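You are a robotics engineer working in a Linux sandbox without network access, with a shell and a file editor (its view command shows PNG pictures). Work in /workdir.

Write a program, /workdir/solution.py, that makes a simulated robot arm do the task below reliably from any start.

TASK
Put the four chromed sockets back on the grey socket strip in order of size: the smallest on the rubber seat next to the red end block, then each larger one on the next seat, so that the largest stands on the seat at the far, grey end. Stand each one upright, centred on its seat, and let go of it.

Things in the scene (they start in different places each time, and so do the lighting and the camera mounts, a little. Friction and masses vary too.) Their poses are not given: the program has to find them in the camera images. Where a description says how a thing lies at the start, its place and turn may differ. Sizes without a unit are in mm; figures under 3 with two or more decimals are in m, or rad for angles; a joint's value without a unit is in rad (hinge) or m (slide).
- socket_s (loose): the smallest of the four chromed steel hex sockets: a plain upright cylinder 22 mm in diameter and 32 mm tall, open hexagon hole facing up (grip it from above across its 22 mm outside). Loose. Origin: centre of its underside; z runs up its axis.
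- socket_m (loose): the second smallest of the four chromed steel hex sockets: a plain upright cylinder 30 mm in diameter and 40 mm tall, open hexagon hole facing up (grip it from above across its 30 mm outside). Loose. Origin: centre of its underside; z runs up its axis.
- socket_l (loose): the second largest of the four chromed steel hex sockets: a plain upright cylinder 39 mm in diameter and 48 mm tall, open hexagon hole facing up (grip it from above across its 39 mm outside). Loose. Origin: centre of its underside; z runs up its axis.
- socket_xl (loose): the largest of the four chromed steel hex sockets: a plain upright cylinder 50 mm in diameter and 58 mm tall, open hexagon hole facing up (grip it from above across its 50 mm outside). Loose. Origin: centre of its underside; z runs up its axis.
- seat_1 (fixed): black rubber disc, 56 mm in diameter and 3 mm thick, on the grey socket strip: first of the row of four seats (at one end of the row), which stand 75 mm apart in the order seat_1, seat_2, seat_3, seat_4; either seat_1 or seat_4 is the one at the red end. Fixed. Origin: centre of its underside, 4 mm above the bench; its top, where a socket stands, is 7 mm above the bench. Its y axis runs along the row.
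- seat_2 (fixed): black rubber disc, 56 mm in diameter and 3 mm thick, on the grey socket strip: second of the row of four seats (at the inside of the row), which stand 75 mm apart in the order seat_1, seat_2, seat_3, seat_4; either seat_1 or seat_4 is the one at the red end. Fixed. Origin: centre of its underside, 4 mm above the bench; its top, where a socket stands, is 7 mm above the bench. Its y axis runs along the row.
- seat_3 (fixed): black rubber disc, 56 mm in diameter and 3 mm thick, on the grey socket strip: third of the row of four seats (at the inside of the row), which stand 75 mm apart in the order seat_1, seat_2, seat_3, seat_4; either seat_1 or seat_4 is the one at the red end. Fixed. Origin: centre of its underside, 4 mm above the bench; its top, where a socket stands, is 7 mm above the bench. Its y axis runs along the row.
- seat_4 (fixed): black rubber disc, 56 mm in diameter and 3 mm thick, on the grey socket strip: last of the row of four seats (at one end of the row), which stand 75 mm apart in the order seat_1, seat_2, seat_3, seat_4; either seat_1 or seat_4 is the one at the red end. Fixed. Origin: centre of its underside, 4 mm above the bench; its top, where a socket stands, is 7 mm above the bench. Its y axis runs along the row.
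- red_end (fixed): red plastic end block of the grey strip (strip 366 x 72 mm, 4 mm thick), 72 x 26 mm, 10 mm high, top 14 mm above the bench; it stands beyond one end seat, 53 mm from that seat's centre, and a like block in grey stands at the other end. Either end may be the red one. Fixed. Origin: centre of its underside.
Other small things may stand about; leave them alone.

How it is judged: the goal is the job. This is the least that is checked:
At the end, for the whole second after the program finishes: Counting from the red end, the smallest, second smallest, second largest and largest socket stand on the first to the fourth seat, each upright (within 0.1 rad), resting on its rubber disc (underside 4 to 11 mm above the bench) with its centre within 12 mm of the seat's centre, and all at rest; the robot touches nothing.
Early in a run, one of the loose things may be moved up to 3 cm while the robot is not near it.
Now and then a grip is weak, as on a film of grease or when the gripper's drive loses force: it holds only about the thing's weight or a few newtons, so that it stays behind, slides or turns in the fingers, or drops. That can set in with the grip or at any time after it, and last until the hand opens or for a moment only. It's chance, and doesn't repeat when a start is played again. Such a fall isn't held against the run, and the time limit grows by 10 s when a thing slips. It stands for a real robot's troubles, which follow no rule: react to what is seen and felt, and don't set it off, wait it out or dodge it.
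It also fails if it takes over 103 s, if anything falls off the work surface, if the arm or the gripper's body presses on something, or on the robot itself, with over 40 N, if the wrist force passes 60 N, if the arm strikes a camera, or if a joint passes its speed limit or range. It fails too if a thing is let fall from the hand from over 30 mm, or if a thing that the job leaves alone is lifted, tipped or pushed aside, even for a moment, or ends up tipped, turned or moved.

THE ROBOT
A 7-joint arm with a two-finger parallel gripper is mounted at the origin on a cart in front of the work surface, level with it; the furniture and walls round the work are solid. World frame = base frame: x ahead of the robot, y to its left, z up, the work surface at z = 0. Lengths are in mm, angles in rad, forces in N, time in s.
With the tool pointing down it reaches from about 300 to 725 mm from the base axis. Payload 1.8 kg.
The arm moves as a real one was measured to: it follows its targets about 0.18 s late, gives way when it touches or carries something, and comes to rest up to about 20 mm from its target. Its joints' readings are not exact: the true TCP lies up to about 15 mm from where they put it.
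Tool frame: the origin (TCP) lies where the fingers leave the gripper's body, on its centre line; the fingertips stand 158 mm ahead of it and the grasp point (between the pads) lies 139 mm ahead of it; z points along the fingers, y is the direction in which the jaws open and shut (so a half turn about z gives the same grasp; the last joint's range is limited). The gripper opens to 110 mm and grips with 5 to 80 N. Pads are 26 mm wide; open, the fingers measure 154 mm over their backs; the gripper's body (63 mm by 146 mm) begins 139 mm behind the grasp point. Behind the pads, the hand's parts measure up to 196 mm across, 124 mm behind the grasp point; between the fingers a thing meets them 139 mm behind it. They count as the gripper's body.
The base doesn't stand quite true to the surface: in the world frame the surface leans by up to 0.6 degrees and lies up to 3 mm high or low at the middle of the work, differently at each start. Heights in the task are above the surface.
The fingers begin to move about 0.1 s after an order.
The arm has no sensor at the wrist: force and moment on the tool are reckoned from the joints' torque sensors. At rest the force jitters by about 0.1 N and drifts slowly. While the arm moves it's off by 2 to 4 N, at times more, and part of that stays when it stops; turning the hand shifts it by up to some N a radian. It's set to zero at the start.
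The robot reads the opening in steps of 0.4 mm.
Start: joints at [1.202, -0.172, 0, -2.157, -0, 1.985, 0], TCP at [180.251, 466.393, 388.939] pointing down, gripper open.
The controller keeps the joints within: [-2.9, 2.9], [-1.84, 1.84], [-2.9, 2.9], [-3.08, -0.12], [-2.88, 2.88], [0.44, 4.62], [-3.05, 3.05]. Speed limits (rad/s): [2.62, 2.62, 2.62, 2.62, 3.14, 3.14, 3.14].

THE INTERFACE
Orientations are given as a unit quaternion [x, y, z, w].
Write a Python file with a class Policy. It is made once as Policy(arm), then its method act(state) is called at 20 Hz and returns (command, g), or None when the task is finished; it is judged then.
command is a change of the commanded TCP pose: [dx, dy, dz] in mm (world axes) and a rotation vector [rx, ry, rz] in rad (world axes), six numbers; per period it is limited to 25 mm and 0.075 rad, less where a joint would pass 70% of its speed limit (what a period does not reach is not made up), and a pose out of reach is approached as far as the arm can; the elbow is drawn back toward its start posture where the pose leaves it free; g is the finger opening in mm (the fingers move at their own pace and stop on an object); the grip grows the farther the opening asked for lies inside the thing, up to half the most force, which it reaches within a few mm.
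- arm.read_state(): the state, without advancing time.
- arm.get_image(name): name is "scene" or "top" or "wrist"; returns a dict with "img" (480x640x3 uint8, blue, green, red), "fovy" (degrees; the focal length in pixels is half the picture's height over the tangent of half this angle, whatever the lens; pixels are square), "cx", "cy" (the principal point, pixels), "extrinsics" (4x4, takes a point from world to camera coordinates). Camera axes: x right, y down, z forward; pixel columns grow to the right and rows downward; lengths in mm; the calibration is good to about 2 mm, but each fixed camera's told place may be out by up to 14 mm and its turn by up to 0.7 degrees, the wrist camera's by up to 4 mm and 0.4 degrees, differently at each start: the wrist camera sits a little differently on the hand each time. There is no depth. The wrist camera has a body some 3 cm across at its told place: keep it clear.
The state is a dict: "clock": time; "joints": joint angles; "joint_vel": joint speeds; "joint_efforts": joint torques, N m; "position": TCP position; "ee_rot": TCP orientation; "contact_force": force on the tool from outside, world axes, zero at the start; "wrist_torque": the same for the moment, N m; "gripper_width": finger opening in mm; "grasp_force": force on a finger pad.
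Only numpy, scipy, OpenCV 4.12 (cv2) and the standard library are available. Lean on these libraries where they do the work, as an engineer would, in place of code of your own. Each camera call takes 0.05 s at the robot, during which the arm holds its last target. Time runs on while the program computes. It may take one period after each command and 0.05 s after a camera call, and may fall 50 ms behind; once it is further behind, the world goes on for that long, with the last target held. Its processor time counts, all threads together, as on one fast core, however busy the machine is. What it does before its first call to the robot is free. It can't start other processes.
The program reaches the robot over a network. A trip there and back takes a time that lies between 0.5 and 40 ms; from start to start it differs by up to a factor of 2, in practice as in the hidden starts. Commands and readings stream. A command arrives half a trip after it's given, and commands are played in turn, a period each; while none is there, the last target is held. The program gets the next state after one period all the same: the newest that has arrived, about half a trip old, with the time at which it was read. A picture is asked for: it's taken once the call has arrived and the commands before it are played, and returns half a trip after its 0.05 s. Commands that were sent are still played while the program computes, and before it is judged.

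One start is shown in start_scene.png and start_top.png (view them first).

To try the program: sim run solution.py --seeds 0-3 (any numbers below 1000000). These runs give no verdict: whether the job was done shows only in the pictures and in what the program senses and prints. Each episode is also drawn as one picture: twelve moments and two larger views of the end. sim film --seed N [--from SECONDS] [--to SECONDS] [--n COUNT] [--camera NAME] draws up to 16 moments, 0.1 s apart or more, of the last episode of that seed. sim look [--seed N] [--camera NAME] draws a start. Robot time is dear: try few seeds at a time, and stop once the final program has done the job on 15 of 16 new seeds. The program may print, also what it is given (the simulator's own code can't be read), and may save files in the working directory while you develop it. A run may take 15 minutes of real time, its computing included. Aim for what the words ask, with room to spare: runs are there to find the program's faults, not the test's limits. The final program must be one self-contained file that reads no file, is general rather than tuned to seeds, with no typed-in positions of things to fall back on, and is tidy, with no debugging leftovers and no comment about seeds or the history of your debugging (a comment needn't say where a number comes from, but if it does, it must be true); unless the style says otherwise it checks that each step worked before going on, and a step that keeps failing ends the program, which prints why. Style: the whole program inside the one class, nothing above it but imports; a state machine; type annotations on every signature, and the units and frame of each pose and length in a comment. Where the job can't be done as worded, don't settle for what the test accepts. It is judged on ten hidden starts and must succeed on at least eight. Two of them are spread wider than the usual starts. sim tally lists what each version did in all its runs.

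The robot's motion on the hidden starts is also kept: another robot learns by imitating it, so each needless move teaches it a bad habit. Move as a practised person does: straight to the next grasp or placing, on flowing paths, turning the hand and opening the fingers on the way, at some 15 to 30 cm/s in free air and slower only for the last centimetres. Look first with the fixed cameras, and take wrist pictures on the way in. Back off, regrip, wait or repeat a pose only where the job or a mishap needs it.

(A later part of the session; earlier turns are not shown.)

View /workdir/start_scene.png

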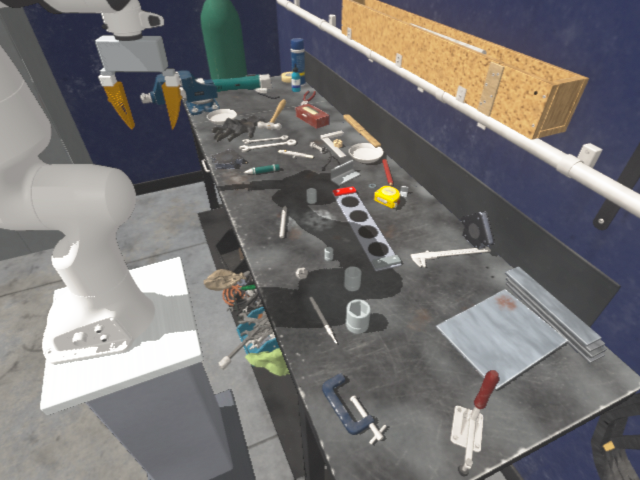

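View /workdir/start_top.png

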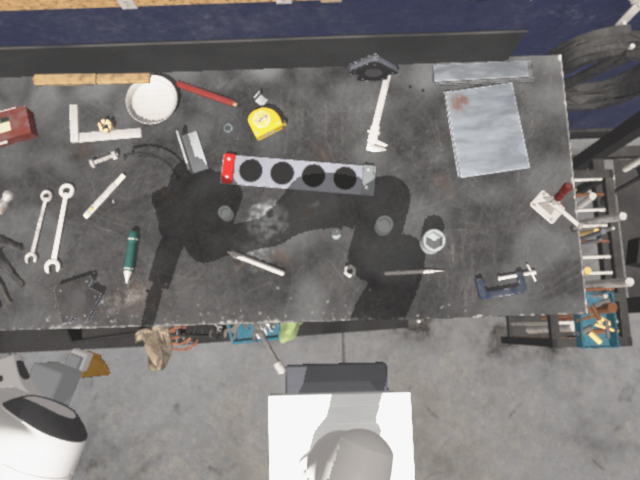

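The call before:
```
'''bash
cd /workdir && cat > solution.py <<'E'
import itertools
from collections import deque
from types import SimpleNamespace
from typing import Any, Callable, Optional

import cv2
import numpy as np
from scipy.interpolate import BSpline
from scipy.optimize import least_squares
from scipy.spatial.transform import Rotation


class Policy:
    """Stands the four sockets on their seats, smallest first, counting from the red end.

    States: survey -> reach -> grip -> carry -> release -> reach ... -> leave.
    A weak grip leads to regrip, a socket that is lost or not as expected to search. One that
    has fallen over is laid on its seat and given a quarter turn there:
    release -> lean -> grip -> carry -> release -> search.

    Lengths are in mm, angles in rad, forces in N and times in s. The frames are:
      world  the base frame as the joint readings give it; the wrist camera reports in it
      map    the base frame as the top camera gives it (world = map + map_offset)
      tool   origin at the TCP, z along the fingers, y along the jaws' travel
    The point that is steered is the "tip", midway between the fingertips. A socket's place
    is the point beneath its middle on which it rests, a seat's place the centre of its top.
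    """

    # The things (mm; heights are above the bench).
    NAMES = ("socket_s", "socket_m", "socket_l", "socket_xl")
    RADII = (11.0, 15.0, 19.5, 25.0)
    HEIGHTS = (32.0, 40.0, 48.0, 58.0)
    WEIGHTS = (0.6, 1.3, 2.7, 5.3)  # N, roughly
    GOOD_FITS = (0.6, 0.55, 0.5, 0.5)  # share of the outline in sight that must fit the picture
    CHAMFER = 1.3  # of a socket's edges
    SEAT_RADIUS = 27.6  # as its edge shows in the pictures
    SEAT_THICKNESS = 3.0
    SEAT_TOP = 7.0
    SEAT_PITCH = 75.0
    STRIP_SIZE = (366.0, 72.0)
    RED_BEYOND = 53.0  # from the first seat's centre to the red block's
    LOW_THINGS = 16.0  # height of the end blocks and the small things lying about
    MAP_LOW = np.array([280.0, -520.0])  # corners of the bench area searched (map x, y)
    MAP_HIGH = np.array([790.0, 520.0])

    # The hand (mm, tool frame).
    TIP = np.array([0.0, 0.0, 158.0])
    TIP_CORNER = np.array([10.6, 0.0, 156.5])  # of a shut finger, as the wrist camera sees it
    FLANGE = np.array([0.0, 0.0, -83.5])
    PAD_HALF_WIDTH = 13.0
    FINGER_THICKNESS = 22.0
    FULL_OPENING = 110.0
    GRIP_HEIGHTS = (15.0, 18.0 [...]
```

    def _hop(self, goal: np.ndarray, top: float, lean: float) -> None:
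        """Starts the tip up to the height top, where the hand takes lean, and down to goal (mm, world)."""
        self._follow(np.array([self.target, np.r_[goal[:2], top], goal]), self.yaw, lean)
        self.move.free, self.move.gate_left, self.move.cleared = self.target[2] + 5, top - goal[2], False

    def _follow(self, path: np.ndarray, yaw: float, lean: float = 0.0) -> None:
        """Starts the tip along path (mm, world), turning the hand to yaw and lean on the way."""
        arc = np.r_[0, np.cumsum(np.linalg.norm(np.diff(path, axis=0), axis=1))]
        turn_limit = abs(yaw - self.yaw) * self.SPEED / max(arc[-1] - 100, 50)
        self.move = SimpleNamespace(
            path=path, arc=arc, speed=0.0,
            left=arc[-1],  # mm of path still to go
            goal=path[-1].copy(),  # may be corrected under way (mm, world)
            shift=np.zeros(3), shift_speed=np.zeros(3),  # the part of that correction made so far
            yaw=yaw, lean=lean, turn_speed=np.zeros(2),
            turn_limit=np.clip(turn_limit, 0.9 if abs(lean - self.lean) > 0.1 else 0.4, self.TURN_SPEED),
            free=-np.inf,  # height from which the hand may turn (mm, world)
            gate_left=0.0, cleared=True,  # the value of left at which the tip stops until cleared
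            overrun=0.0,  # mm the tip may go on below the goal
            looks=[], seen=False, misses=0,  # the values of left at which wrist pictures are due
            width=None,  # of the fingers at the last picture (mm)
            force=self.force.copy(),  # as read with nothing touched (N, world)
            arrived=np.inf)  # when the target reached the end

    def _stop(self, place: np.ndarray) -> None:
        """Drops the move and holds the tip at place (mm, world)."""
        self.move = None
        self.target = place.copy()  # where the tip should be now (mm, world)
        self.last_target = np.r_[self.target, self.yaw, self.lean]
        self.ideal = deque([np.r_[self.clock, self.last_target, np.zeros(5)]], maxlen=40)  # time, pose, speed

    def _look_due(self) -> bool:
        move = self.move
        due = bool(move.looks) and move.left <= move.looks[0]
        move.looks = [mark for mark in move.looks if mark < move.left]
        return due

    def _lined_up(self, tolerance: float) -> bool:
        """Whether the hand is turned and set to pass the gate within tolerance (mm) of the goal's vertical."""
        move = self.move
        off = self.target[:2] - self.error[:2] - move.goal[:2]
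        return np.linalg.norm(off) < tolerance and abs(self.yaw - move.yaw) < 0.1 and abs(self.lean - move.lean) < 0.02

    def _at_gate(self) -> bool:
        return self.move.left < self.move.gate_left + 2 and np.linalg.norm(self.tip - self.target) < 8

    def _arrived(self) -> bool:
        """Whether the tip is coming to rest at the goal, or has had ample time to."""
        move = self.move
        miss = np.abs(self.tip + 0.15 * self.velocity[:3] - move.goal).max()  # mm
        settled = miss < 2.5 or self.clock > move.arrived + 0.7
        return move.left < 1 and abs(self.lean - move.lean) < 0.02 and settled

    def _blocked(self) -> bool:
        return np.linalg.norm(self.force - self.move.force) > self.FORCE_LIMIT

    # ------------------------------------------------------------------ servo

    def _ease(self, gap: np.ndarray, speed: np.ndarray, top: float, acceleration: float) -> np.ndarray:
        """The next velocity with which to close gap (mm or rad) smoothly."""
        size = max(np.linalg.norm(gap), 1e-9)
        change = gap / size * min(top, np.sqrt(acceleration * size), 8 * size) - speed
        return speed + self._capped(change, acceleration * self.PERIOD)

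    @staticmethod
    def _capped(vector: np.ndarray, length: float) -> np.ndarray:
        return vector * min(1.0, length / max(np.linalg.norm(vector), 1e-9))

    def _advance(self) -> None:
        """Moves the target one period along the path."""
        move, dt = self.move, self.PERIOD
        if move is None:
            return
        step = self.ACCELERATION * dt
        limits = [self.SPEED, move.speed + step]  # mm/s
        if not move.cleared:
            limits.append(np.sqrt(2 * self.ACCELERATION * max(move.left - move.gate_left, 0) + step ** 2) - step)
        if move.overrun:
            limits.append(np.sqrt(self.TOUCH_SPEED ** 2 + 2 * self.BRAKING * max(move.left - 8, 0)))
        else:
            limits.append(np.sqrt(2 * self.BRAKING * max(move.left - 2, 0)) + 20)
        move.speed = min(limits)
        move.left = max(move.left - move.speed * dt, -move.overrun)
        if move.left < 1 - move.overrun:
            move.arrived = min(move.arrived, self.clock)
        move.shift_speed = self._ease(move.goal - move.path[-1] - move.shift, move.shift_speed, 130.0, 700.0)
        move.shift += move.shift_speed * dt
        along = [np.interp(move.arc[-1] - move.left, move.arc, axis) for axis in move.path.T]
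        self.target = along + move.shift + [0, 0, min(move.left, 0)]
        if self.target[2] >= move.free or move.turn_speed.any() or move.left < move.gate_left + 2:
            angles = np.array([self.yaw, self.lean])
            move.turn_speed = self._ease([move.yaw, move.lean] - angles, move.turn_speed, move.turn_limit, 5.0)
            self.yaw, self.lean = angles + move.turn_speed * dt

    def _jacobian(self, point: np.ndarray) -> np.ndarray:
        """Maps joint speeds to the velocity of point (mm, world) on the hand and to its spin."""
        origin, frame, origins, axes = np.zeros(3), np.eye(3), [], []
        for (across, along, twist), angle in zip(self.LINKS, self.joints):
            origin = origin + across * frame[:, 0]
            frame = frame @ Rotation.from_euler("XZ", [twist * np.pi / 2, angle]).as_matrix()
            origin = origin + along * frame[:, 2]
            origins.append(origin)
            axes.append(frame[:, 2])
        return np.vstack([np.cross(axes, point - np.array(origins)).T, np.transpose(axes)])

    def _run_ideal(self) -> None:
        """Runs an ideal arm, evenly damped and free of friction, to the end of the coming period."""
        clock, pose, speed = self.ideal[-1][0], self.ideal[-1][1:6], self.ideal[-1][6:]
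        end, target = self.arm.read_state()["clock"] + self.PERIOD, np.r_[self.target, self.yaw, self.lean]
        while clock < end - 0.005:
            clock += 0.01
            pull = target + (self.last_target - target) * np.clip((end - clock) / self.PERIOD, 0, 1) - pose
            speed = speed + 0.01 * (pull - self.IDEAL_LAG * speed) / self.IDEAL_INERTIA
            pose = pose + 0.01 * speed
            self.ideal.append(np.r_[clock, pose, speed])
        self.last_target = target

    def _twist(self, rates: np.ndarray) -> np.ndarray:
        """Velocity and spin (mm/s, rad/s; world) from the rates of x, y, z, yaw and lean."""
        return np.r_[rates[:3], -rates[4] * np.sin(self.yaw), rates[4] * np.cos(self.yaw), rates[3]]

    def _servo(self) -> np.ndarray:
        """The command (mm, rad; world) that makes the soft arm follow the target as the ideal one does.

        It leads by as much as friction, load and uneven damping will hold the arm back, and
        gentle feedback takes up the rest.
        """
        self._run_ideal()
        past = np.array(self.ideal)
        due = np.array([np.interp(self.clock - self.DELAY, past[:, 0], column) for column in past.T[1:]])
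        self.error = np.r_[due[:3] - self.tip, (self._attitude(*due[3:5]) * self.rotation.inv()).as_rotvec()]
        at_tip = self._jacobian(self.tip)
        self.velocity = at_tip @ self.joint_speeds
        error = self.error + 0.12 * (self._twist(due[5:]) - self.velocity)  # as it soon will be
        if self.state in (self._grip, self._release):
            error[:] = 0.0
        elif self.move is not None and self.move.left < 0:
            error[2] = 0.0
        bound = np.repeat([8.0, 0.03], 3)
        error = np.clip(error, -bound, bound)
        self.trim = np.clip(self.trim + 0.6 * error * self.PERIOD, -2 * bound, 2 * bound)

        at_flange = self._jacobian(self.tip + self.rotation.apply(self.FLANGE - self.TIP))
        at_flange[:3] /= 1000  # to m
        stiffness = np.diag(self.JOINT_STIFFNESS) + at_flange.T * self.HAND_STIFFNESS @ at_flange
        damping = np.diag(self.JOINT_DAMPING) + at_flange.T * self.HAND_DAMPING @ at_flange
        speeds, errors = (np.linalg.pinv(at_tip) @ np.c_[self._twist(past[-1, 6:]), error]).T
        torques = 0.82 * self.FRICTION * np.tanh((speeds + 5 * errors) / 0.027) - self.SAG
        torques += 0.9 * (damping - self.IDEAL_LAG * stiffness) @ speeds
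        if self.state == self._carry:
            torques += at_tip[2] / 1000 * self.WEIGHTS[self.job]
        self.lead += 0.5 * (at_tip @ np.linalg.solve(stiffness, torques) - self.lead)
        offset = self.trim + self.lead + 0.35 * error
        return self._command(self.target + offset[:3],
                             Rotation.from_rotvec(offset[3:]) * self._attitude(self.yaw, self.lean))

    def _command(self, tip: np.ndarray, attitude: Rotation) -> np.ndarray:
        """The step of the TCP (mm, rad; world) toward tip (mm, world) and attitude that one period allows."""
        last_tip, last_attitude = self.sent
        turn = self._capped((attitude * last_attitude.inv()).as_rotvec(), 0.074)
        attitude = Rotation.from_rotvec(turn) * last_attitude
        swing = attitude.apply(self.TIP) - last_attitude.apply(self.TIP)
        step = self._capped(tip - last_tip - swing, 24.5)
        self.sent = (last_tip + step + swing, attitude)
        return np.r_[step, turn]

    # ------------------------------------------------------------------ pictures

    def _view(self, name: str) -> SimpleNamespace:
        """A picture with its calibration."""
        shot = self.arm.get_image(name)
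        image = shot["img"]
        focal = image.shape[0] / 2 / np.tan(np.radians(shot["fovy"]) / 2)
        grey = cv2.cvtColor(image, cv2.COLOR_BGR2GRAY).astype(np.float32)
        return SimpleNamespace(
            image=image, grey=grey, log=cv2.log(grey + 20),
            lens=np.array([[focal, 0, shot["cx"]], [0, focal, shot["cy"]], [0, 0, 1]]),
            pose=np.array(shot["extrinsics"]),  # world (map, for a fixed camera) to camera, mm
            hidden=np.zeros(grey.shape, np.uint8))

    @staticmethod
    def _eye(view: SimpleNamespace) -> np.ndarray:
        """The camera's place (mm, view's frame)."""
        return -view.pose[:3, :3].T @ view.pose[:3, 3]

    @staticmethod
    def _project(view: SimpleNamespace, points: np.ndarray) -> np.ndarray:
        """Pixels of points (mm, view's frame)."""
        rays = (points @ view.pose[:3, :3].T + view.pose[:3, 3]) @ view.lens.T
        return rays[..., :2] / rays[..., 2:]

    def _sample(self, view: SimpleNamespace, layer: np.ndarray, points: np.ndarray) -> np.ndarray:
        """A layer of the view at a grid of points (mm, view's frame)."""
        return cv2.remap(layer, self._project(view, points).astype(np.float32), None, cv2.INTER_LINEAR)

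    @staticmethod
    def _flatten(view: SimpleNamespace, layer: np.ndarray, low: np.ndarray, high: np.ndarray,
                 z: float, cell: float) -> np.ndarray:
        """A layer of the view, redrawn in cells on the plane at height z from low to high (mm, view's frame)."""
        plane = np.array([[cell, 0, low[0]], [0, cell, low[1]], [0, 0, z], [0, 0, 1]])
        size = tuple(np.rint((high - low) / cell).astype(int))
        return cv2.warpPerspective(layer, view.lens @ view.pose[:3] @ plane, size,
                                   flags=cv2.INTER_LINEAR | cv2.WARP_INVERSE_MAP, borderMode=cv2.BORDER_REPLICATE)

    @staticmethod
    def _edges(layer: np.ndarray, floor: float = 0.025) -> np.ndarray:
        """Gradients scaled by the strongest one near by, so that light and shadow count alike."""
        smooth = cv2.GaussianBlur(layer, (0, 0), 0.6)
        dx, dy = cv2.Sobel(smooth, -1, 1, 0, scale=1 / 8), cv2.Sobel(smooth, -1, 0, 1, scale=1 / 8)
        scale = cv2.dilate(cv2.magnitude(dx, dy), np.ones((7, 7), np.uint8)) + floor
        return np.array([dx / scale, dy / scale])

    def _flat_edges(self, view: SimpleNamespace, low: np.ndarray, high: np.ndarray, z: float,
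                    cell: float) -> np.ndarray:
        """The edges in sight, in cells on the plane at height z from low to high (mm, view's frame)."""
        edges = self._edges(self._flatten(view, view.log, low, high, z, cell))
        return edges * (self._flatten(view, view.hidden, low, high, z, cell) == 0)

    @staticmethod
    def _ring(edges: np.ndarray, radius: float) -> np.ndarray:
        """For each cell, how well a bright disc of radius (cells) centred there fits, -1 to 1."""
        y, x = np.mgrid[-int(radius) - 2:int(radius) + 3, -int(radius) - 2:int(radius) + 3]
        distance = np.hypot(x, y) + 1e-6
        weight = np.clip(1 - np.abs(distance - radius), 0, 1)
        weight /= -weight.sum() * distance
        return sum(cv2.filter2D(part, -1, (weight * axis).astype(np.float32)) for part, axis in zip(edges, (x, y)))

    @staticmethod
    def _box(edges: np.ndarray, half_length: float, half_width: float, heading: float) -> np.ndarray:
        """For each cell, how well a rectangle (cells) centred there and turned to heading fits, -1 to 1."""
        size, cos, sin = int(np.hypot(half_length, half_width)) + 2, np.cos(heading), np.sin(heading)
        y, x = np.mgrid[-size:size + 1, -size:size + 1]
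        along, across = np.abs(x * cos + y * sin) - half_length, np.abs(y * cos - x * sin) - half_width
        weight = np.clip(1.5 - np.abs(np.maximum(along, across)), 0, 1) * np.sign(along - across)
        lengthwise = np.abs(edges[0] * cos + edges[1] * sin) - np.abs(edges[1] * cos - edges[0] * sin)
        return cv2.filter2D(lengthwise.astype(np.float32), -1, (weight / np.abs(weight).sum()).astype(np.float32))

    @staticmethod
    def _peaks(score: np.ndarray, count: int) -> np.ndarray:
        """The cells (column, row) of the highest local maxima, best first."""
        rows, columns = np.nonzero(score == cv2.dilate(score, np.ones((9, 9), np.uint8)))
        return np.c_[columns, rows][np.argsort(-score[rows, columns])[:count]]

    def _outline(self, view: SimpleNamespace, place: np.ndarray, radius: float, height: float,
                 heading: Optional[float] = None) -> tuple[np.ndarray, np.ndarray]:
        """The edges that a cylinder at place (mm, view's frame) shows, standing or lying along heading.

        Returns points on them (mm, from place) and their outward normals in the picture.
        """
        frame, base, spacing, inset = np.eye(3), np.zeros(3), 7.0, (0.0, self.CHAMFER)  # inset: radial, axial
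        if heading is not None:
            frame = Rotation.from_euler("yz", [np.pi / 2, heading]).as_matrix()
            base, spacing, inset = [0, 0, radius] - frame[:, 2] * height / 2, 1.5, inset[::-1]
        toward, axis = (self._eye(view) - place - base) @ frame, frame[:, 2]
        half = np.arccos(min(radius / np.linalg.norm(toward[:2]), 0.9))
        turns = np.linspace(-np.pi, np.pi, 48, endpoint=False)
        near = np.abs(turns) < half
        flank = np.arange(4, height - 3, spacing)
        rim, foot = (turns if facing else turns[near] for facing in (toward[2] > height, toward[2] < 0))
        if not len(flank):  # a seat shows only its silhouette
            rim, inset = turns[~near], (0.0, 0.0)
        ends = len(rim) + len(foot)
        angles = np.arctan2(toward[1], toward[0]) + np.r_[rim, foot, np.repeat([-half, half], len(flank))]
        outward = np.c_[np.cos(angles), np.sin(angles)] @ frame[:, :2].T
        levels = np.r_[np.full(len(rim), height - inset[1]), np.full(len(foot), inset[1]), flank, flank]
        points = base + radius * outward + np.outer(levels, axis)
        points[:ends] -= inset[0] * outward[:ends]
        tangents = np.cross(axis, outward)
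        tangents[ends:] = axis
        here, along, beyond = self._project(view, place + points + np.array([0 * outward, tangents, outward]))
        normals = (along - here)[:, ::-1] * [1, -1]
        normals *= np.sign((normals * (beyond - here)).sum(axis=1, keepdims=True))
        return points, normals / np.maximum(np.linalg.norm(normals, axis=1, keepdims=True), 1e-9)

    def _align_outline(self, view: SimpleNamespace, k: int, place: np.ndarray, spread: int,
                       heading: Optional[float] = None) -> SimpleNamespace:
        """Slides socket k up to spread (mm) from place (mm, view's frame) to where the edges best support it."""
        points, normals = self._outline(view, place, self.RADII[k], self.HEIGHTS[k], heading)
        places = place + np.mgrid[-spread:spread + 1, -spread:spread + 1, 0:1].reshape(3, -1).T
        dx, dy = self._sample(view, view.edges, places[:, None] + points).transpose(2, 0, 1)
        nx, ny = normals.T
        support = (np.abs(dx * nx + dy * ny) - np.abs(dx * ny - dy * nx)).mean(axis=1)
        return SimpleNamespace(place=places[support.argmax()], heading=heading, support=support.max())

    def _fit_cylinder(self, view: SimpleNamespace, place: np.ndarray, radius: float, height: float,
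                      slack: float, heading: Optional[float] = None) -> tuple[np.ndarray, float, float]:
        """Fits a cylinder to the edges near place (mm, view's frame); its apparent size gives its z.

        slack (mm) says how far that z may be out. Returns the place, and the shares of the
        outline that fit and that are in sight.
        """
        points, normals = self._outline(view, place, radius, height, heading)
        level = place[2]
        rising = np.where(points[:, 2:] == height - self.CHAMFER, 0.25, 1.0)  # a rim is mostly bright
        for span in (4.0, 2.0):  # pixels
            offsets = np.linspace(-span, span, 33)
            pixels = self._project(view, place + points)[:, None] + offsets[:, None] * normals[:, None]
            pixels = pixels.astype(np.float32)
            shown = ~cv2.remap(view.hidden, pixels, None, cv2.INTER_NEAREST, borderValue=1).any(axis=1)
            grey = cv2.GaussianBlur(cv2.remap(view.grey, pixels, None, cv2.INTER_CUBIC), (9, 1), 0)
            slopes = np.gradient(grey, offsets, axis=1)
            slopes = np.maximum(slopes * rising, -slopes)
            steepest = slopes.argmax(axis=1)
            edge = shown & (slopes.max(axis=1) > 0.035 * (grey.mean(axis=1) + 20)) & (steepest % 32 > 0)
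            if edge.sum() < 12:
                return place, 0.0, shown.mean()
            found = pixels[edge, steepest[edge]]

            def misfit(guess: np.ndarray) -> np.ndarray:
                gaps = ((self._project(view, guess + points[edge]) - found) * normals[edge]).sum(axis=1)
                return np.r_[gaps / np.hypot(1, gaps / 0.9), 2 * (guess[2] - level) / slack]

            fit = least_squares(misfit, place, ftol=1e-3, max_nfev=12)
            place = fit.x
        return place, (np.abs(fit.fun[:-1]) < 0.67).sum() / len(points), shown.mean()

    def _fit_seat(self, view: SimpleNamespace, seat: np.ndarray, slack: float) -> tuple[np.ndarray, bool]:
        """The place of the seat near seat (mm, view's frame), and whether its edge was found."""
        thickness = np.array([0.0, 0.0, self.SEAT_THICKNESS])
        place, fitting, shown = self._fit_cylinder(view, seat - thickness, self.SEAT_RADIUS, thickness[2], slack)
        return place + thickness, fitting > max(0.3, 0.55 * shown)

    def _on_strip(self, place: np.ndarray, margin: float) -> bool:
        """Whether place (mm, world) lies on the strip or within margin (mm) of it."""
        (x, y), row = (place - self.seats.mean(axis=0))[:2], self.seats[3, :2] - self.seats[0, :2]
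        cos, sin = row / np.linalg.norm(row)
        return bool(np.all(np.abs([x * cos + y * sin, y * cos - x * sin]) < np.array(self.STRIP_SIZE) / 2 + margin))

    # ------------------------------------------------------------------ fixed cameras

    def _find_strip(self) -> bool:
        """Finds the seats, from the red end on. Their known pitch corrects the top camera's height."""
        top, cell, low, high = self.map, 2.0, self.MAP_LOW, self.MAP_HIGH
        dark = -self._ring(self._flat_edges(top, low, high, self.SEAT_TOP, cell), self.SEAT_RADIUS / cell)
        _, green, red = cv2.split(self._flatten(top, top.image, low, high, self.LOW_THINGS, cell).astype(np.float32))
        redness = cv2.blur(np.clip(4 * (red - green) / (red + 20) - 1, 0, 1), (7, 7))
        firsts = self._peaks(dark, 6)
        angles = np.radians(np.arange(0, 360, 0.5))
        headings = np.c_[np.cos(angles), np.sin(angles)]

        def sample(layer: np.ndarray, along: float) -> np.ndarray:
            """The layer at along (mm) from each dark disc, in each heading."""
            cells = firsts[:, None] + along / cell * headings
            return cv2.remap(layer, cells.astype(np.float32), None, cv2.INTER_LINEAR)

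        steps = self.SEAT_PITCH * np.arange(4)[:, None]
        score = sum(sample(dark, along) for along in steps) + sample(redness, -self.RED_BEYOND)
        if score.max() < 2.5:
            return False
        first, heading = np.unravel_index(score.argmax(), score.shape)
        rough = np.insert(low + cell * firsts[first] + steps * headings[heading], 2, self.SEAT_TOP, axis=1)
        fitted = np.array([self._fit_seat(top, seat, 0.1)[0] for seat in rough])
        row, start = np.polyfit(steps[:, 0], fitted[:, :2], 1)
        scale, eye = np.clip(np.linalg.norm(row), 0.985, 1.015), self._eye(top)
        top.pose[:3, 3] -= top.pose[:3, 2] * (eye[2] - self.SEAT_TOP) * (1 / scale - 1)
        self.seats = np.insert(eye[:2] + (start + steps * row - eye[:2]) / scale, 2, self.SEAT_TOP, axis=1)
        return True

    def _scene_view(self) -> SimpleNamespace:
        """A scene picture, its camera brought into the map frame by the bench's texture."""
        scene, cell, layers = self._view("scene"), 2.5, []
        scene.edges = cv2.merge(self._edges(scene.log, 0.04))
        for view in (self.map, scene):
            flat = self._flatten(view, view.log, self.MAP_LOW, self.MAP_HIGH, 1.0, cell)
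            detail = cv2.GaussianBlur(flat, (0, 0), 1) - cv2.blur(flat, (31, 31))
            layers.append((128 + 127 * np.tanh(6 * detail)).astype(np.uint8))
        here = cv2.goodFeaturesToTrack(layers[0], 200, 0.01, 12)
        there, tracked, _ = cv2.calcOpticalFlowPyrLK(*layers, here, None)
        here, there = (np.insert(cells[tracked > 0] * cell + self.MAP_LOW, 2, 1.0, axis=1) for cells in (here, there))
        if len(here) > 20:
            found, turn, shift, _ = cv2.solvePnPRansac(here, self._project(scene, there), scene.lens, None,
                                                       reprojectionError=1.0)
            if found:
                scene.pose[:3] = np.c_[cv2.Rodrigues(turn)[0], shift]
        return scene

    def _socket_leads(self, scene: SimpleNamespace, k: int) -> list[tuple[float, np.ndarray]]:
        """Scores and places (mm, map) where socket k may stand, best first, by its rim, bore and outline."""
        cell = 1.5
        radius = self.RADII[k] / cell
        flats = [self._flatten(view, view.log, self.MAP_LOW, self.MAP_HIGH, self.HEIGHTS[k], cell)
                 for view in (self.map, scene)]
        above, aside = map(self._edges, flats)
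        rims = self._ring(above, radius - 0.3) - 0.4 * self._ring(above, 0.65 * radius)
        rims += 0.5 * cv2.dilate(self._ring(aside, radius) - self._ring(aside, 0.62 * radius), None)
        brightness = cv2.blur(flats[0], (int(1.4 * radius) | 1,) * 2) - np.percentile(flats[0][::4, ::4], 97)
        rims += 0.7 * np.minimum(brightness, 0)
        if self.NAMES[k] == "socket_m":  # a nut is as wide, but has a narrow bore
            rims += np.minimum(self._ring(above, 0.42 * radius), 0)
        leads = []
        for column, row in self._peaks(rims, 20):
            place = np.r_[self.MAP_LOW + cell * np.array([column, row]), 0.0]
            if np.linalg.norm(place) < self.FARTHEST and not self._on_strip(place, 8.0):
                leads.append((rims[row, column] + 2.5 * self._align_outline(scene, k, place, 4).support, place))
        return sorted(leads, key=lambda lead: -lead[0])[:6]

    def _find_sockets(self) -> bool:
        """Gives each socket its own lead, and keeps the leads left over."""
        scene = self._scene_view()
        leads = [self._socket_leads(scene, k) for k in range(4)]
        for choice in sorted(itertools.product(*leads), key=lambda picks: -sum(score for score, _ in picks)):
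            places = np.array([place for _, place in choice])  # mm, map
            if all(np.linalg.norm(a - b) > 25 for a, b in itertools.combinations(places, 2)):
                self.sockets = places
                self.leads = [[place for _, place in some if np.linalg.norm(places - place, axis=1).min() > 25]
                              for some in leads]
                return True
        return False

    def _find_clutter(self) -> None:
        """Finds bright, narrow things other than the sockets and the strip."""
        cell, eye = 4.0, self._eye(self.map)
        flat = self._flatten(self.map, self.map.log, self.MAP_LOW, self.MAP_HIGH, 6.0, cell)
        rows, columns = np.nonzero(cv2.morphologyEx(flat, cv2.MORPH_TOPHAT, np.ones((7, 7), np.uint8)) > 0.45)
        points = np.c_[columns, rows] * cell + self.MAP_LOW
        rims = eye + (self.sockets - eye) * (eye[2] / (eye[2] - np.array(self.HEIGHTS)))[:, None]
        known = np.vstack([self.sockets, rims, self.seats])[:, :2]
        radii = np.r_[self.RADII, self.RADII, [54.0] * 4] + 4
        self.clutter = points[(np.linalg.norm(points[:, None] - known, axis=2) > radii).all(axis=1)]

    # ------------------------------------------------------------------ wrist camera

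    @staticmethod
    def _finger_mask(image: np.ndarray) -> np.ndarray:
        """Marks the orange of the fingers."""
        return cv2.inRange(cv2.cvtColor(cv2.medianBlur(image, 3), cv2.COLOR_BGR2HSV), (10, 80, 30), (26, 255, 255))

    def _calibrate_wrist_camera(self) -> None:
        """Corrects the wrist camera's told place by where it shows the fingertips."""
        view = self._view("wrist")
        tool = np.eye(4)  # tool to world (mm)
        tool[:3] = np.c_[self.rotation.as_matrix(), self.tip - self.rotation.apply(self.TIP)]
        view.pose = view.pose @ tool
        corners = self.TIP_CORNER + [[0, side * self.width / 2, 0] for side in (-1, 1)]  # mm, tool
        fingers = self._finger_mask(view.image) > 0
        seen = []
        for side, (u, v) in zip((-1, 1), self._project(view, corners).astype(int)):
            patch = fingers[v - 20:v + 30, u - 20:u + 21][:, ::-side]
            _, labels, stats, _ = cv2.connectedComponentsWithStats(patch.astype(np.uint8))
            if len(stats) < 2:
                break
            patch = labels == 1 + stats[1:, cv2.CC_STAT_AREA].argmax()
            top = patch.any(axis=1).argmax()
            inner = np.mean(20.5 - patch[top + 4:top + 16, ::-1].argmax(axis=1))
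            seen.append([u - side * inner, v - 20.5 + top, 1])
        if len(seen) == 2:
            rays = np.array(seen) @ np.linalg.inv(view.lens).T
            shift = rays.mean(axis=0) * self.width / np.linalg.norm(rays[1] - rays[0])
            shift -= view.pose[:3] @ np.r_[corners.mean(axis=0), 1]
            if np.linalg.norm(shift) < 8:
                self.camera_shift = shift
        self.camera_mount = view.pose
        self.camera_mount[:3, 3] += self.camera_shift

    def _wrist_view(self, near: np.ndarray) -> SimpleNamespace:
        """A wrist picture. All that is known is first moved to agree with it at near (mm, world)."""
        view = self._view("wrist")
        view.pose[:3, 3] += self.camera_shift
        view.hidden = cv2.dilate(self._finger_mask(view.image), None)
        view.edges = cv2.merge(self._edges(view.log) * (view.hidden == 0))
        offset = self._match_map(view, (near - self.map_offset)[:2])
        if offset is not None:
            change = (offset - self.map_offset) * [1, 1, 0.7 if self.located else 1]
            for places in (self.map_offset, self.sockets, self.seats):
                places += change
            self.located = True
        return view

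    def _match_map(self, view: SimpleNamespace, near: np.ndarray) -> Optional[np.ndarray]:
        """Measures map_offset at near (mm, map) by laying the bench's texture over the map's.

        The texture's scale gives the height of the bench.
        """
        def detail(flat: np.ndarray) -> np.ndarray:
            return np.tanh(12 * (cv2.GaussianBlur(flat, (0, 0), 0.8) - cv2.blur(flat, (13, 13))))

        cell, size, play, eye = 2.5, 160, 6 if self.located else 20, self._eye(view)
        low, high, z = eye[:2] - cell * size / 2, eye[:2] + cell * size / 2, self.map_offset[2]  # mm, world
        clear = cv2.copyMakeBorder(255 - view.hidden[1:-1, 1:-1], 1, 1, 1, 1, cv2.BORDER_CONSTANT)
        clear = cv2.erode(self._flatten(view, clear, low, high, z, cell), None, iterations=2) == 255
        seen = detail(self._flatten(view, cv2.GaussianBlur(view.log, (0, 0), 1.8), low, high, z, cell)) * clear
        corner = low - self.map_offset[:2] - cell * play  # mm, map
        known = detail(self._flatten(self.map, self.map.log, corner, corner + cell * (size + 2 * play), 0.0, cell))
        column, row = cv2.minMaxLoc(cv2.matchTemplate(known, seen, cv2.TM_CCORR))[3]
        known = known[row:row + size, column:column + size] * clear
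        inside = cv2.erode(clear.astype(np.uint8), None, iterations=3)
        cells = 7 * np.argwhere(inside[::7, ::7])[:, ::-1].astype(np.float32)
        spots = corner + cell * (cells + [column, row])  # mm, map
        on_bench = np.linalg.norm(spots[:, None] - (self.seats - self.map_offset)[:, :2], axis=2).min(axis=1) > 52
        cells, spots = cells[on_bench], spots[on_bench]
        if len(cells) < 40:
            return None
        layers = ((128 + 127 * layer).astype(np.uint8) for layer in (known, seen))
        tracked = cv2.calcOpticalFlowPyrLK(*layers, cells, None, winSize=(13, 13), maxLevel=1)[0]
        warp, agree = cv2.estimateAffinePartial2D(spots, low + cell * tracked, ransacReprojThreshold=1.2)
        if warp is None or agree.sum() < max(25, 0.15 * len(cells)):
            return None
        apparent = np.r_[warp @ np.r_[near, 1], z]  # mm, world
        return eye + (apparent - eye) / np.hypot(*warp[0, :2]) - np.r_[near, 0]

    def _confirm(self, view: SimpleNamespace, k: int, leads: list[SimpleNamespace],
                 slack: float) -> Optional[SimpleNamespace]:
        """The best supported lead that socket k fits, its place refined and the share that fits added."""
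        for lead in sorted(leads, key=lambda lead: -lead.support)[:2]:
            if lead.support > 0.12:
                lead.place, fitting, shown = self._fit_cylinder(
                    view, lead.place, self.RADII[k], self.HEIGHTS[k], slack, lead.heading)
                if fitting > max(0.3, self.GOOD_FITS[k] * shown):
                    lead.share = fitting / shown
                    return lead
        return None

    def _locate_standing(self, view: SimpleNamespace, k: int, guess: np.ndarray, spread: float,
                         slack: float) -> Optional[SimpleNamespace]:
        """Socket k, if it stands within spread (mm) of guess (mm, view's frame), up to slack (mm) in z."""
        cell, radius = 1.25, self.RADII[k]
        margin = int(radius / cell) + 3
        low, high = guess[:2] - spread - margin * cell, guess[:2] + spread + margin * cell
        edges = self._flat_edges(view, low, high, guess[2] + self.HEIGHTS[k], cell)
        rims = self._ring(edges, radius / cell)[margin:-margin, margin:-margin]
        leads = [self._align_outline(view, k, np.r_[low + cell * (margin + peak), guess[2]], 9)
                 for peak in self._peaks(rims, 3 + int(spread / 50))]
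        return self._confirm(view, k, leads, slack)

    def _locate_lying(self, view: SimpleNamespace, k: int, guess: np.ndarray, spread: float,
                      slack: float) -> Optional[SimpleNamespace]:
        """Socket k, if it lies within spread (mm) of guess (mm, world), up to slack (mm) in z."""
        radius, half = self.RADII[k], self.HEIGHTS[k] / 2
        cell = radius / 7
        low, high = guess[:2] - spread - half, guess[:2] + spread + half
        edges = self._flat_edges(view, low, high, guess[2] + radius, cell)
        headings = np.radians(np.arange(0, 180, 10))
        boxes = np.array([self._box(edges, half / cell, radius / cell, heading) for heading in headings])
        leads = []
        for column, row in self._peaks(boxes.max(axis=0), 2 + int(spread / 30)):
            place = np.r_[low + cell * np.array([column, row]), guess[2]]
            tries = headings[boxes[:, row, column].argmax()] + np.radians(np.arange(-9, 10, 3))
            leads.append(max((self._align_outline(view, k, place, 5, heading) for heading in tries),
                             key=lambda lead: lead.support))
        found = self._confirm(view, k, leads, slack)
        if found and self._groove_ahead(view, k, found.place, found.heading):
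            found.heading += np.pi
        return found

    def _groove_ahead(self, view: SimpleNamespace, k: int, place: np.ndarray, heading: float) -> bool:
        """Whether the groove near the closed end of socket k, lying at place (mm, world), is toward heading."""
        along, turn = np.meshgrid(self.HEIGHTS[k] * np.linspace(-0.36, 0.36, 49), np.linspace(-0.8, 0.8, 11))
        skin = np.stack([along, self.RADII[k] * np.sin(turn), self.RADII[k] * (1 + np.cos(turn))], axis=2)
        shades = self._sample(view, view.log, place + skin @ Rotation.from_euler("z", heading).as_matrix().T)
        steps = np.abs(np.median(shades[:, 2:] - shades[:, :-2], axis=0))
        return steps[-21:].sum() > steps[:21].sum()

    def _shows_bore(self, view: SimpleNamespace, k: int, place: np.ndarray) -> bool:
        """Whether socket k, standing at place (mm, world), has its hexagon hole uppermost."""
        return True

    def _find_again(self, view: SimpleNamespace) -> bool:
        """Looks widely for the socket, standing or lying, and notes how it rests."""
        k, spread = self.job, 0.45 * self._eye(view)[2]  # mm
        for j in np.flatnonzero(self.seated):
            self._hide_socket(view, j, self.sockets[j])
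        locators = (self._locate_standing, self._locate_lying) if self.dropped else (self._locate_standing,)
        sightings = [found for locate in locators if (found := locate(view, k, self.sockets[k], spread, 4.0))]
        if not sightings:
            return False
        found = max(sightings, key=lambda sighting: sighting.share)
        floor = self.map_offset[2] + (self.SEAT_TOP - 1) * self._on_strip(found.place, 0.0)  # mm, world
        self.sockets[k], self.sighted[k] = np.r_[found.place[:2], (found.place[2] + floor) / 2], True
        self.heading = found.heading
        self.inverted = self.dropped and found.heading is None and not self._shows_bore(view, k, found.place)
        if not self._upright():
            self._report(f"{self.NAMES[k]} {'stands upside down' if self.inverted else 'lies on its side'}")
        return True

    def _check_neighbours(self, view: SimpleNamespace) -> None:
        """Takes up again any seated socket that a fall near it may have knocked off its seat."""
        view.hidden = cv2.dilate(self._finger_mask(view.image), None)
        for j in np.flatnonzero(self.seated):
            if j != self.job and np.linalg.norm(self.seats[j] - self.sockets[self.job]) < 65:
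                found = self._locate_standing(view, j, self.seats[j], 30.0, 2.0)
                self.seated[j] = found is not None and self._is_seated(view, j, found.place)

    def _is_seated(self, view: SimpleNamespace, k: int, place: np.ndarray) -> bool:
        """Whether socket k, seen standing at place (mm, world), is centred on its seat."""
        self.sockets[k] = place
        if np.linalg.norm((place - self.seats[k])[:2]) > self.SEAT_RADIUS:
            return False
        self._hide_socket(view, k, place)
        self._sight_seat(view, k)
        off = np.linalg.norm((place - self.seats[k])[:2])
        self._report(f"{self.NAMES[k]} stands {off:.1f} mm from its seat's centre")
        return off < self.CENTRED

    def _sight_socket(self) -> bool:
        """Measures the socket reached for, and its loose neighbours, and steers the reach there."""
        k, move = self.job, self.move
        view = self._wrist_view(self.sockets[k])
        seen, moved = False, self.heading is not None
        for j in np.flatnonzero(np.linalg.norm(self.sockets - self.sockets[k], axis=1) < 125):
            locate = self._locate_lying if j == k and self.heading is not None else self._locate_standing
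            found = not self.seated[j] and locate(view, j, self.sockets[j], 42.0 if self.located else 70.0, 1.5)
            if found:
                moved |= np.linalg.norm(found.place - self.sockets[j]) > 8
                self.sockets[j], self.sighted[j] = found.place, True
                if j == k:
                    seen, self.heading = True, found.heading
        move.goal = self._grip_point()
        if moved:
            move.yaw, move.turn_limit = self._grip_yaw(), self.TURN_SPEED
        return seen

    def _sight_held(self, view: SimpleNamespace) -> None:
        """Measures how the socket sits in the fingers, and marks it as hiding what lies behind it."""
        k = self.job
        upturned = np.array([1.0, -1.0, -1.0])  # the tool frame turned over, so that z is up
        local = SimpleNamespace(**{**vars(view), "pose": self.camera_mount * np.r_[upturned, 1]})
        found = self._locate_standing(local, k, upturned * self.held, 10.0, 4.0)
        if found:
            self.held = upturned * found.place
        self._hide_socket(local, k, upturned * self.held)

    def _hide_socket(self, view: SimpleNamespace, k: int, place: np.ndarray) -> None:
        """Marks socket k, standing at place (mm, view's frame), as hiding what lies behind it."""
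        points, _ = self._outline(view, place, self.RADII[k] + 0.5, self.HEIGHTS[k])
        cv2.fillConvexPoly(view.hidden, cv2.convexHull(self._project(view, place + points).astype(np.int32)), 255)

    def _sight_seat(self, view: SimpleNamespace, k: int) -> None:
        """Refines the place of seat k, where enough of it is in sight."""
        seat = self.seats[k]
        edges = self._flat_edges(view, seat[:2] - 40, seat[:2] + 40, seat[2], 1.0)
        shift = self._peaks(-self._ring(edges, self.SEAT_RADIUS)[32:-31, 32:-31], 1)[0] - 8  # mm, world
        place, found = self._fit_seat(view, seat + np.r_[shift, 0], 1.5)
        if found:
            self.seats[k] = place
E
export OMP_NUM_THREADS=1
cat > dev/offline.py <<'E'
import sys,pickle,time,glob,numpy as np,cv2;sys.path.insert(0,'.')
from solution import Policy
np.set_printoptions(precision=1,suppress=True)
truth=pickle.load(open('data/truth.pkl','rb'));s0=pickle.load(open('data/s_0.pkl','rb'))
class A:
    def __init__(s,d): s.d=d
    def read_state(s): return s.d.get('state',s0['state'])
    def get_image(s,n): return s.d.get(n,s0[n])
class P(Policy):
    def _socket_leads(s,sc,k): o=super()._socket_leads(sc,k);s.__dict__.setdefault('L',[]).append(o);return o
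for i in truth:
    a=A(pickle.load(open(f'data/s_{i}.pkl','rb')));p=P(a);t=time.process_time();p.act(a.read_state());t=time.process_time()-t
    d=np.linalg.norm(p.sockets[:,:2]-truth[i],axis=1);mg=[]
    for k,L in enumerate(p.L):
        b=[l[0] for l in L if np.allclose(l[1],p.sockets[k])][0];o=[l[0] for l in L if np.linalg.norm(p.sockets-l[1],axis=1).min()>25]+[0]
        mg.append('%.2f/%.2f'%(b,o[0])+('!' if b-o[0]<.7 else ' '))
    if d.max()>6 or '!' in ''.join(mg): print(i,'%.2f'%t,d,*mg,[len(l) for l in p.leads])
E
python dev/offline.py
cat > dev/again.py <<'E'
# replays _find_again on every search picture of the given logs
import sys,pickle,time,numpy as np,cv2;sys.path.insert(0,'.')
from solution import Policy
np.set_printoptions(precision=1,suppress=True)
ims=[]
for s in sys.argv[1:]:
    d=pickle.load(open(f'data/r_{s}.pkl','rb'))
    for pic in d['pics']:
        if pic['state']!='_search': continue
        class A:
            def read_state(s): return d['log'][0]['st']
            def get_image(s,n): return pic['shot'] if n=='wrist' else d['pics'][0]['shot']
        F=[]
        class P(Policy):
            def _fit_cylinder(s,v,p,r,h,sl,hd=None): o=super()._fit_cylinder(v,p,r,h,sl,hd);F.append((hd,*o));return o
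        p=P(A());p.map=p._view('top');p._find_strip();F.clear();p.camera_shift=d['shift'];p.job=k=pic['job'];p.sockets=pic['sockets'].copy();p.seats=pic['seats'].copy();p.map_offset=pic['off'].copy();p.located=True;p.dropped=True
        p.seated=[j<k for j in range(4)]
        t=time.process_time();v=p._wrist_view(p.sockets[k]);ok=p._find_again(v);t=time.process_time()-t
        print(s,'%.1f'%pic['clock'],k,ok,'%.0f ms'%(1e3*t),p.sockets[k]-p.map_offset*[0,0,1],p.heading,['%s %.2f/%.2f'%('up' if f[0] is None else 'ly',f[2],f[3]) for f in F])
        im=v.image.copy();c=p._project(v,p.sockets[k]+[0,0,15]);z=3
        im=cv2.resize(cv2.getRectSubPix(im,(120,120),tuple(map(float,c))),(360,360),interpolation=cv2.INTER_CUBIC) if ok else cv2.resize(im,(360,360))
        if ok:
            pts,_=p._outline(v,p.sockets[k],p.RADII[k],p.HEIGHTS[k],p.heading)
            for u in (p._project(v,p.sockets[k]+pts[::2])-c)*z+179.5: cv2.circle(im,tuple(u.round().astype(int).tolist()),1,(0,255,0),-1)
            if p.heading is not None:
                u=(p._project(v,p.sockets[k]+[.7*p.HEIGHTS[k]*np.cos(p.heading),.7*p.HEIGHTS[k]*np.sin(p.heading),p.RADII[k]])-c)*z+180;cv2.circle(im,tuple(u.round().astype(int).tolist()),5,(0,0,255),-1)
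        cv2.putText(im,'%s %.1f'%(s,pic['clock']),(4,16),0,.55,(0,255,255));ims.append(im)
ims+=[0*ims[0]]*(-len(ims)%5);cv2.imwrite('dev/a.png',np.vstack([np.hstack(ims[j:j+5]) for j in range(0,len(ims),5)]))
E
python dev/again.py 11 12 13 4 5 8
```

View /workdir/dev/a.png

```text
4 0.44 [0.  3.6 2.5 4. ] 1.37/0.78! 2.86/0.00  2.48/0.87  2.57/0.60  [2, 0, 3, 4]
7 0.44 [1.1 0.7 1.1 1.4] 1.39/0.80! 1.57/0.70  2.31/0.90  2.46/0.61  [1, 2, 3, 5]
101 0.44 [6.5 1.1 2.1 5.9] 2.51/0.81  2.52/0.88  2.20/0.90  2.17/0.65  [2, 1, 3, 4]
109 0.42 [2.1 2.1 4.  2.5] 1.41/1.04! 2.55/0.77  2.80/1.01  2.37/0.61  [2, 1, 2, 2]
138 0.44 [1.1 7.8 1.1 1.1] 2.36/0.78  2.44/0.84  2.73/1.05  2.17/0.62  [1, 1, 3, 5]
145 0.44 [ 2.1  2.2  2.1 14. ] 2.63/0.85  2.02/0.77  2.46/0.83  2.42/0.70  [2, 1, 2, 4]
158 0.43 [0.7 1.1 0.7 1.1] 2.37/0.93  1.39/0.94! 2.82/1.09  2.30/0.64  [4, 1, 2, 5]
  0.0 s  socket_s lies on its side
11 5.5 0 True 170 ms [480.6  86.9  -0.9] 2.495820830351891 ['up 0.49/1.00', 'up 0.51/1.00', 'ly 0.77/1.00']
  0.0 s  socket_s lies on its side
12 7.3 0 True 164 ms [ 601.9 -121.4    3.3] 4.241150082346221 ['up 0.48/1.00', 'up 0.53/1.00', 'ly 0.69/1.00']
  0.0 s  socket_s lies on its side
13 5.7 0 True 160 ms [550.4 253.7   0. ] 4.485496177625427 ['up 0.55/1.00', 'up 0.42/1.00', 'ly 0.95/1.00']
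4 5.4 0 False 160 ms [622.3 201.   -0. ] None ['up 0.57/1.00', 'up 0.30/1.00', 'ly 0.53/1.00', 'ly 0.49/1.00']
  0.0 s  socket_s lies on its side
4 9.4 0 True 163 ms [693.3 301.6   0.3] 1.8675022996339325 ['up 0.47/1.00', 'up 0.48/1.00', 'ly 0.66/1.00']
5 15.9 2 True 100 ms [ 591.4 -395.5   -1.1] None ['up 0.77/1.00', 'ly 0.28/0.91', 'ly 0.50/1.00']
8 15.2 2 True 98 ms [435.9 -22.5  -0.4] None ['up 0.89/1.00', 'ly 0.52/1.00']
```

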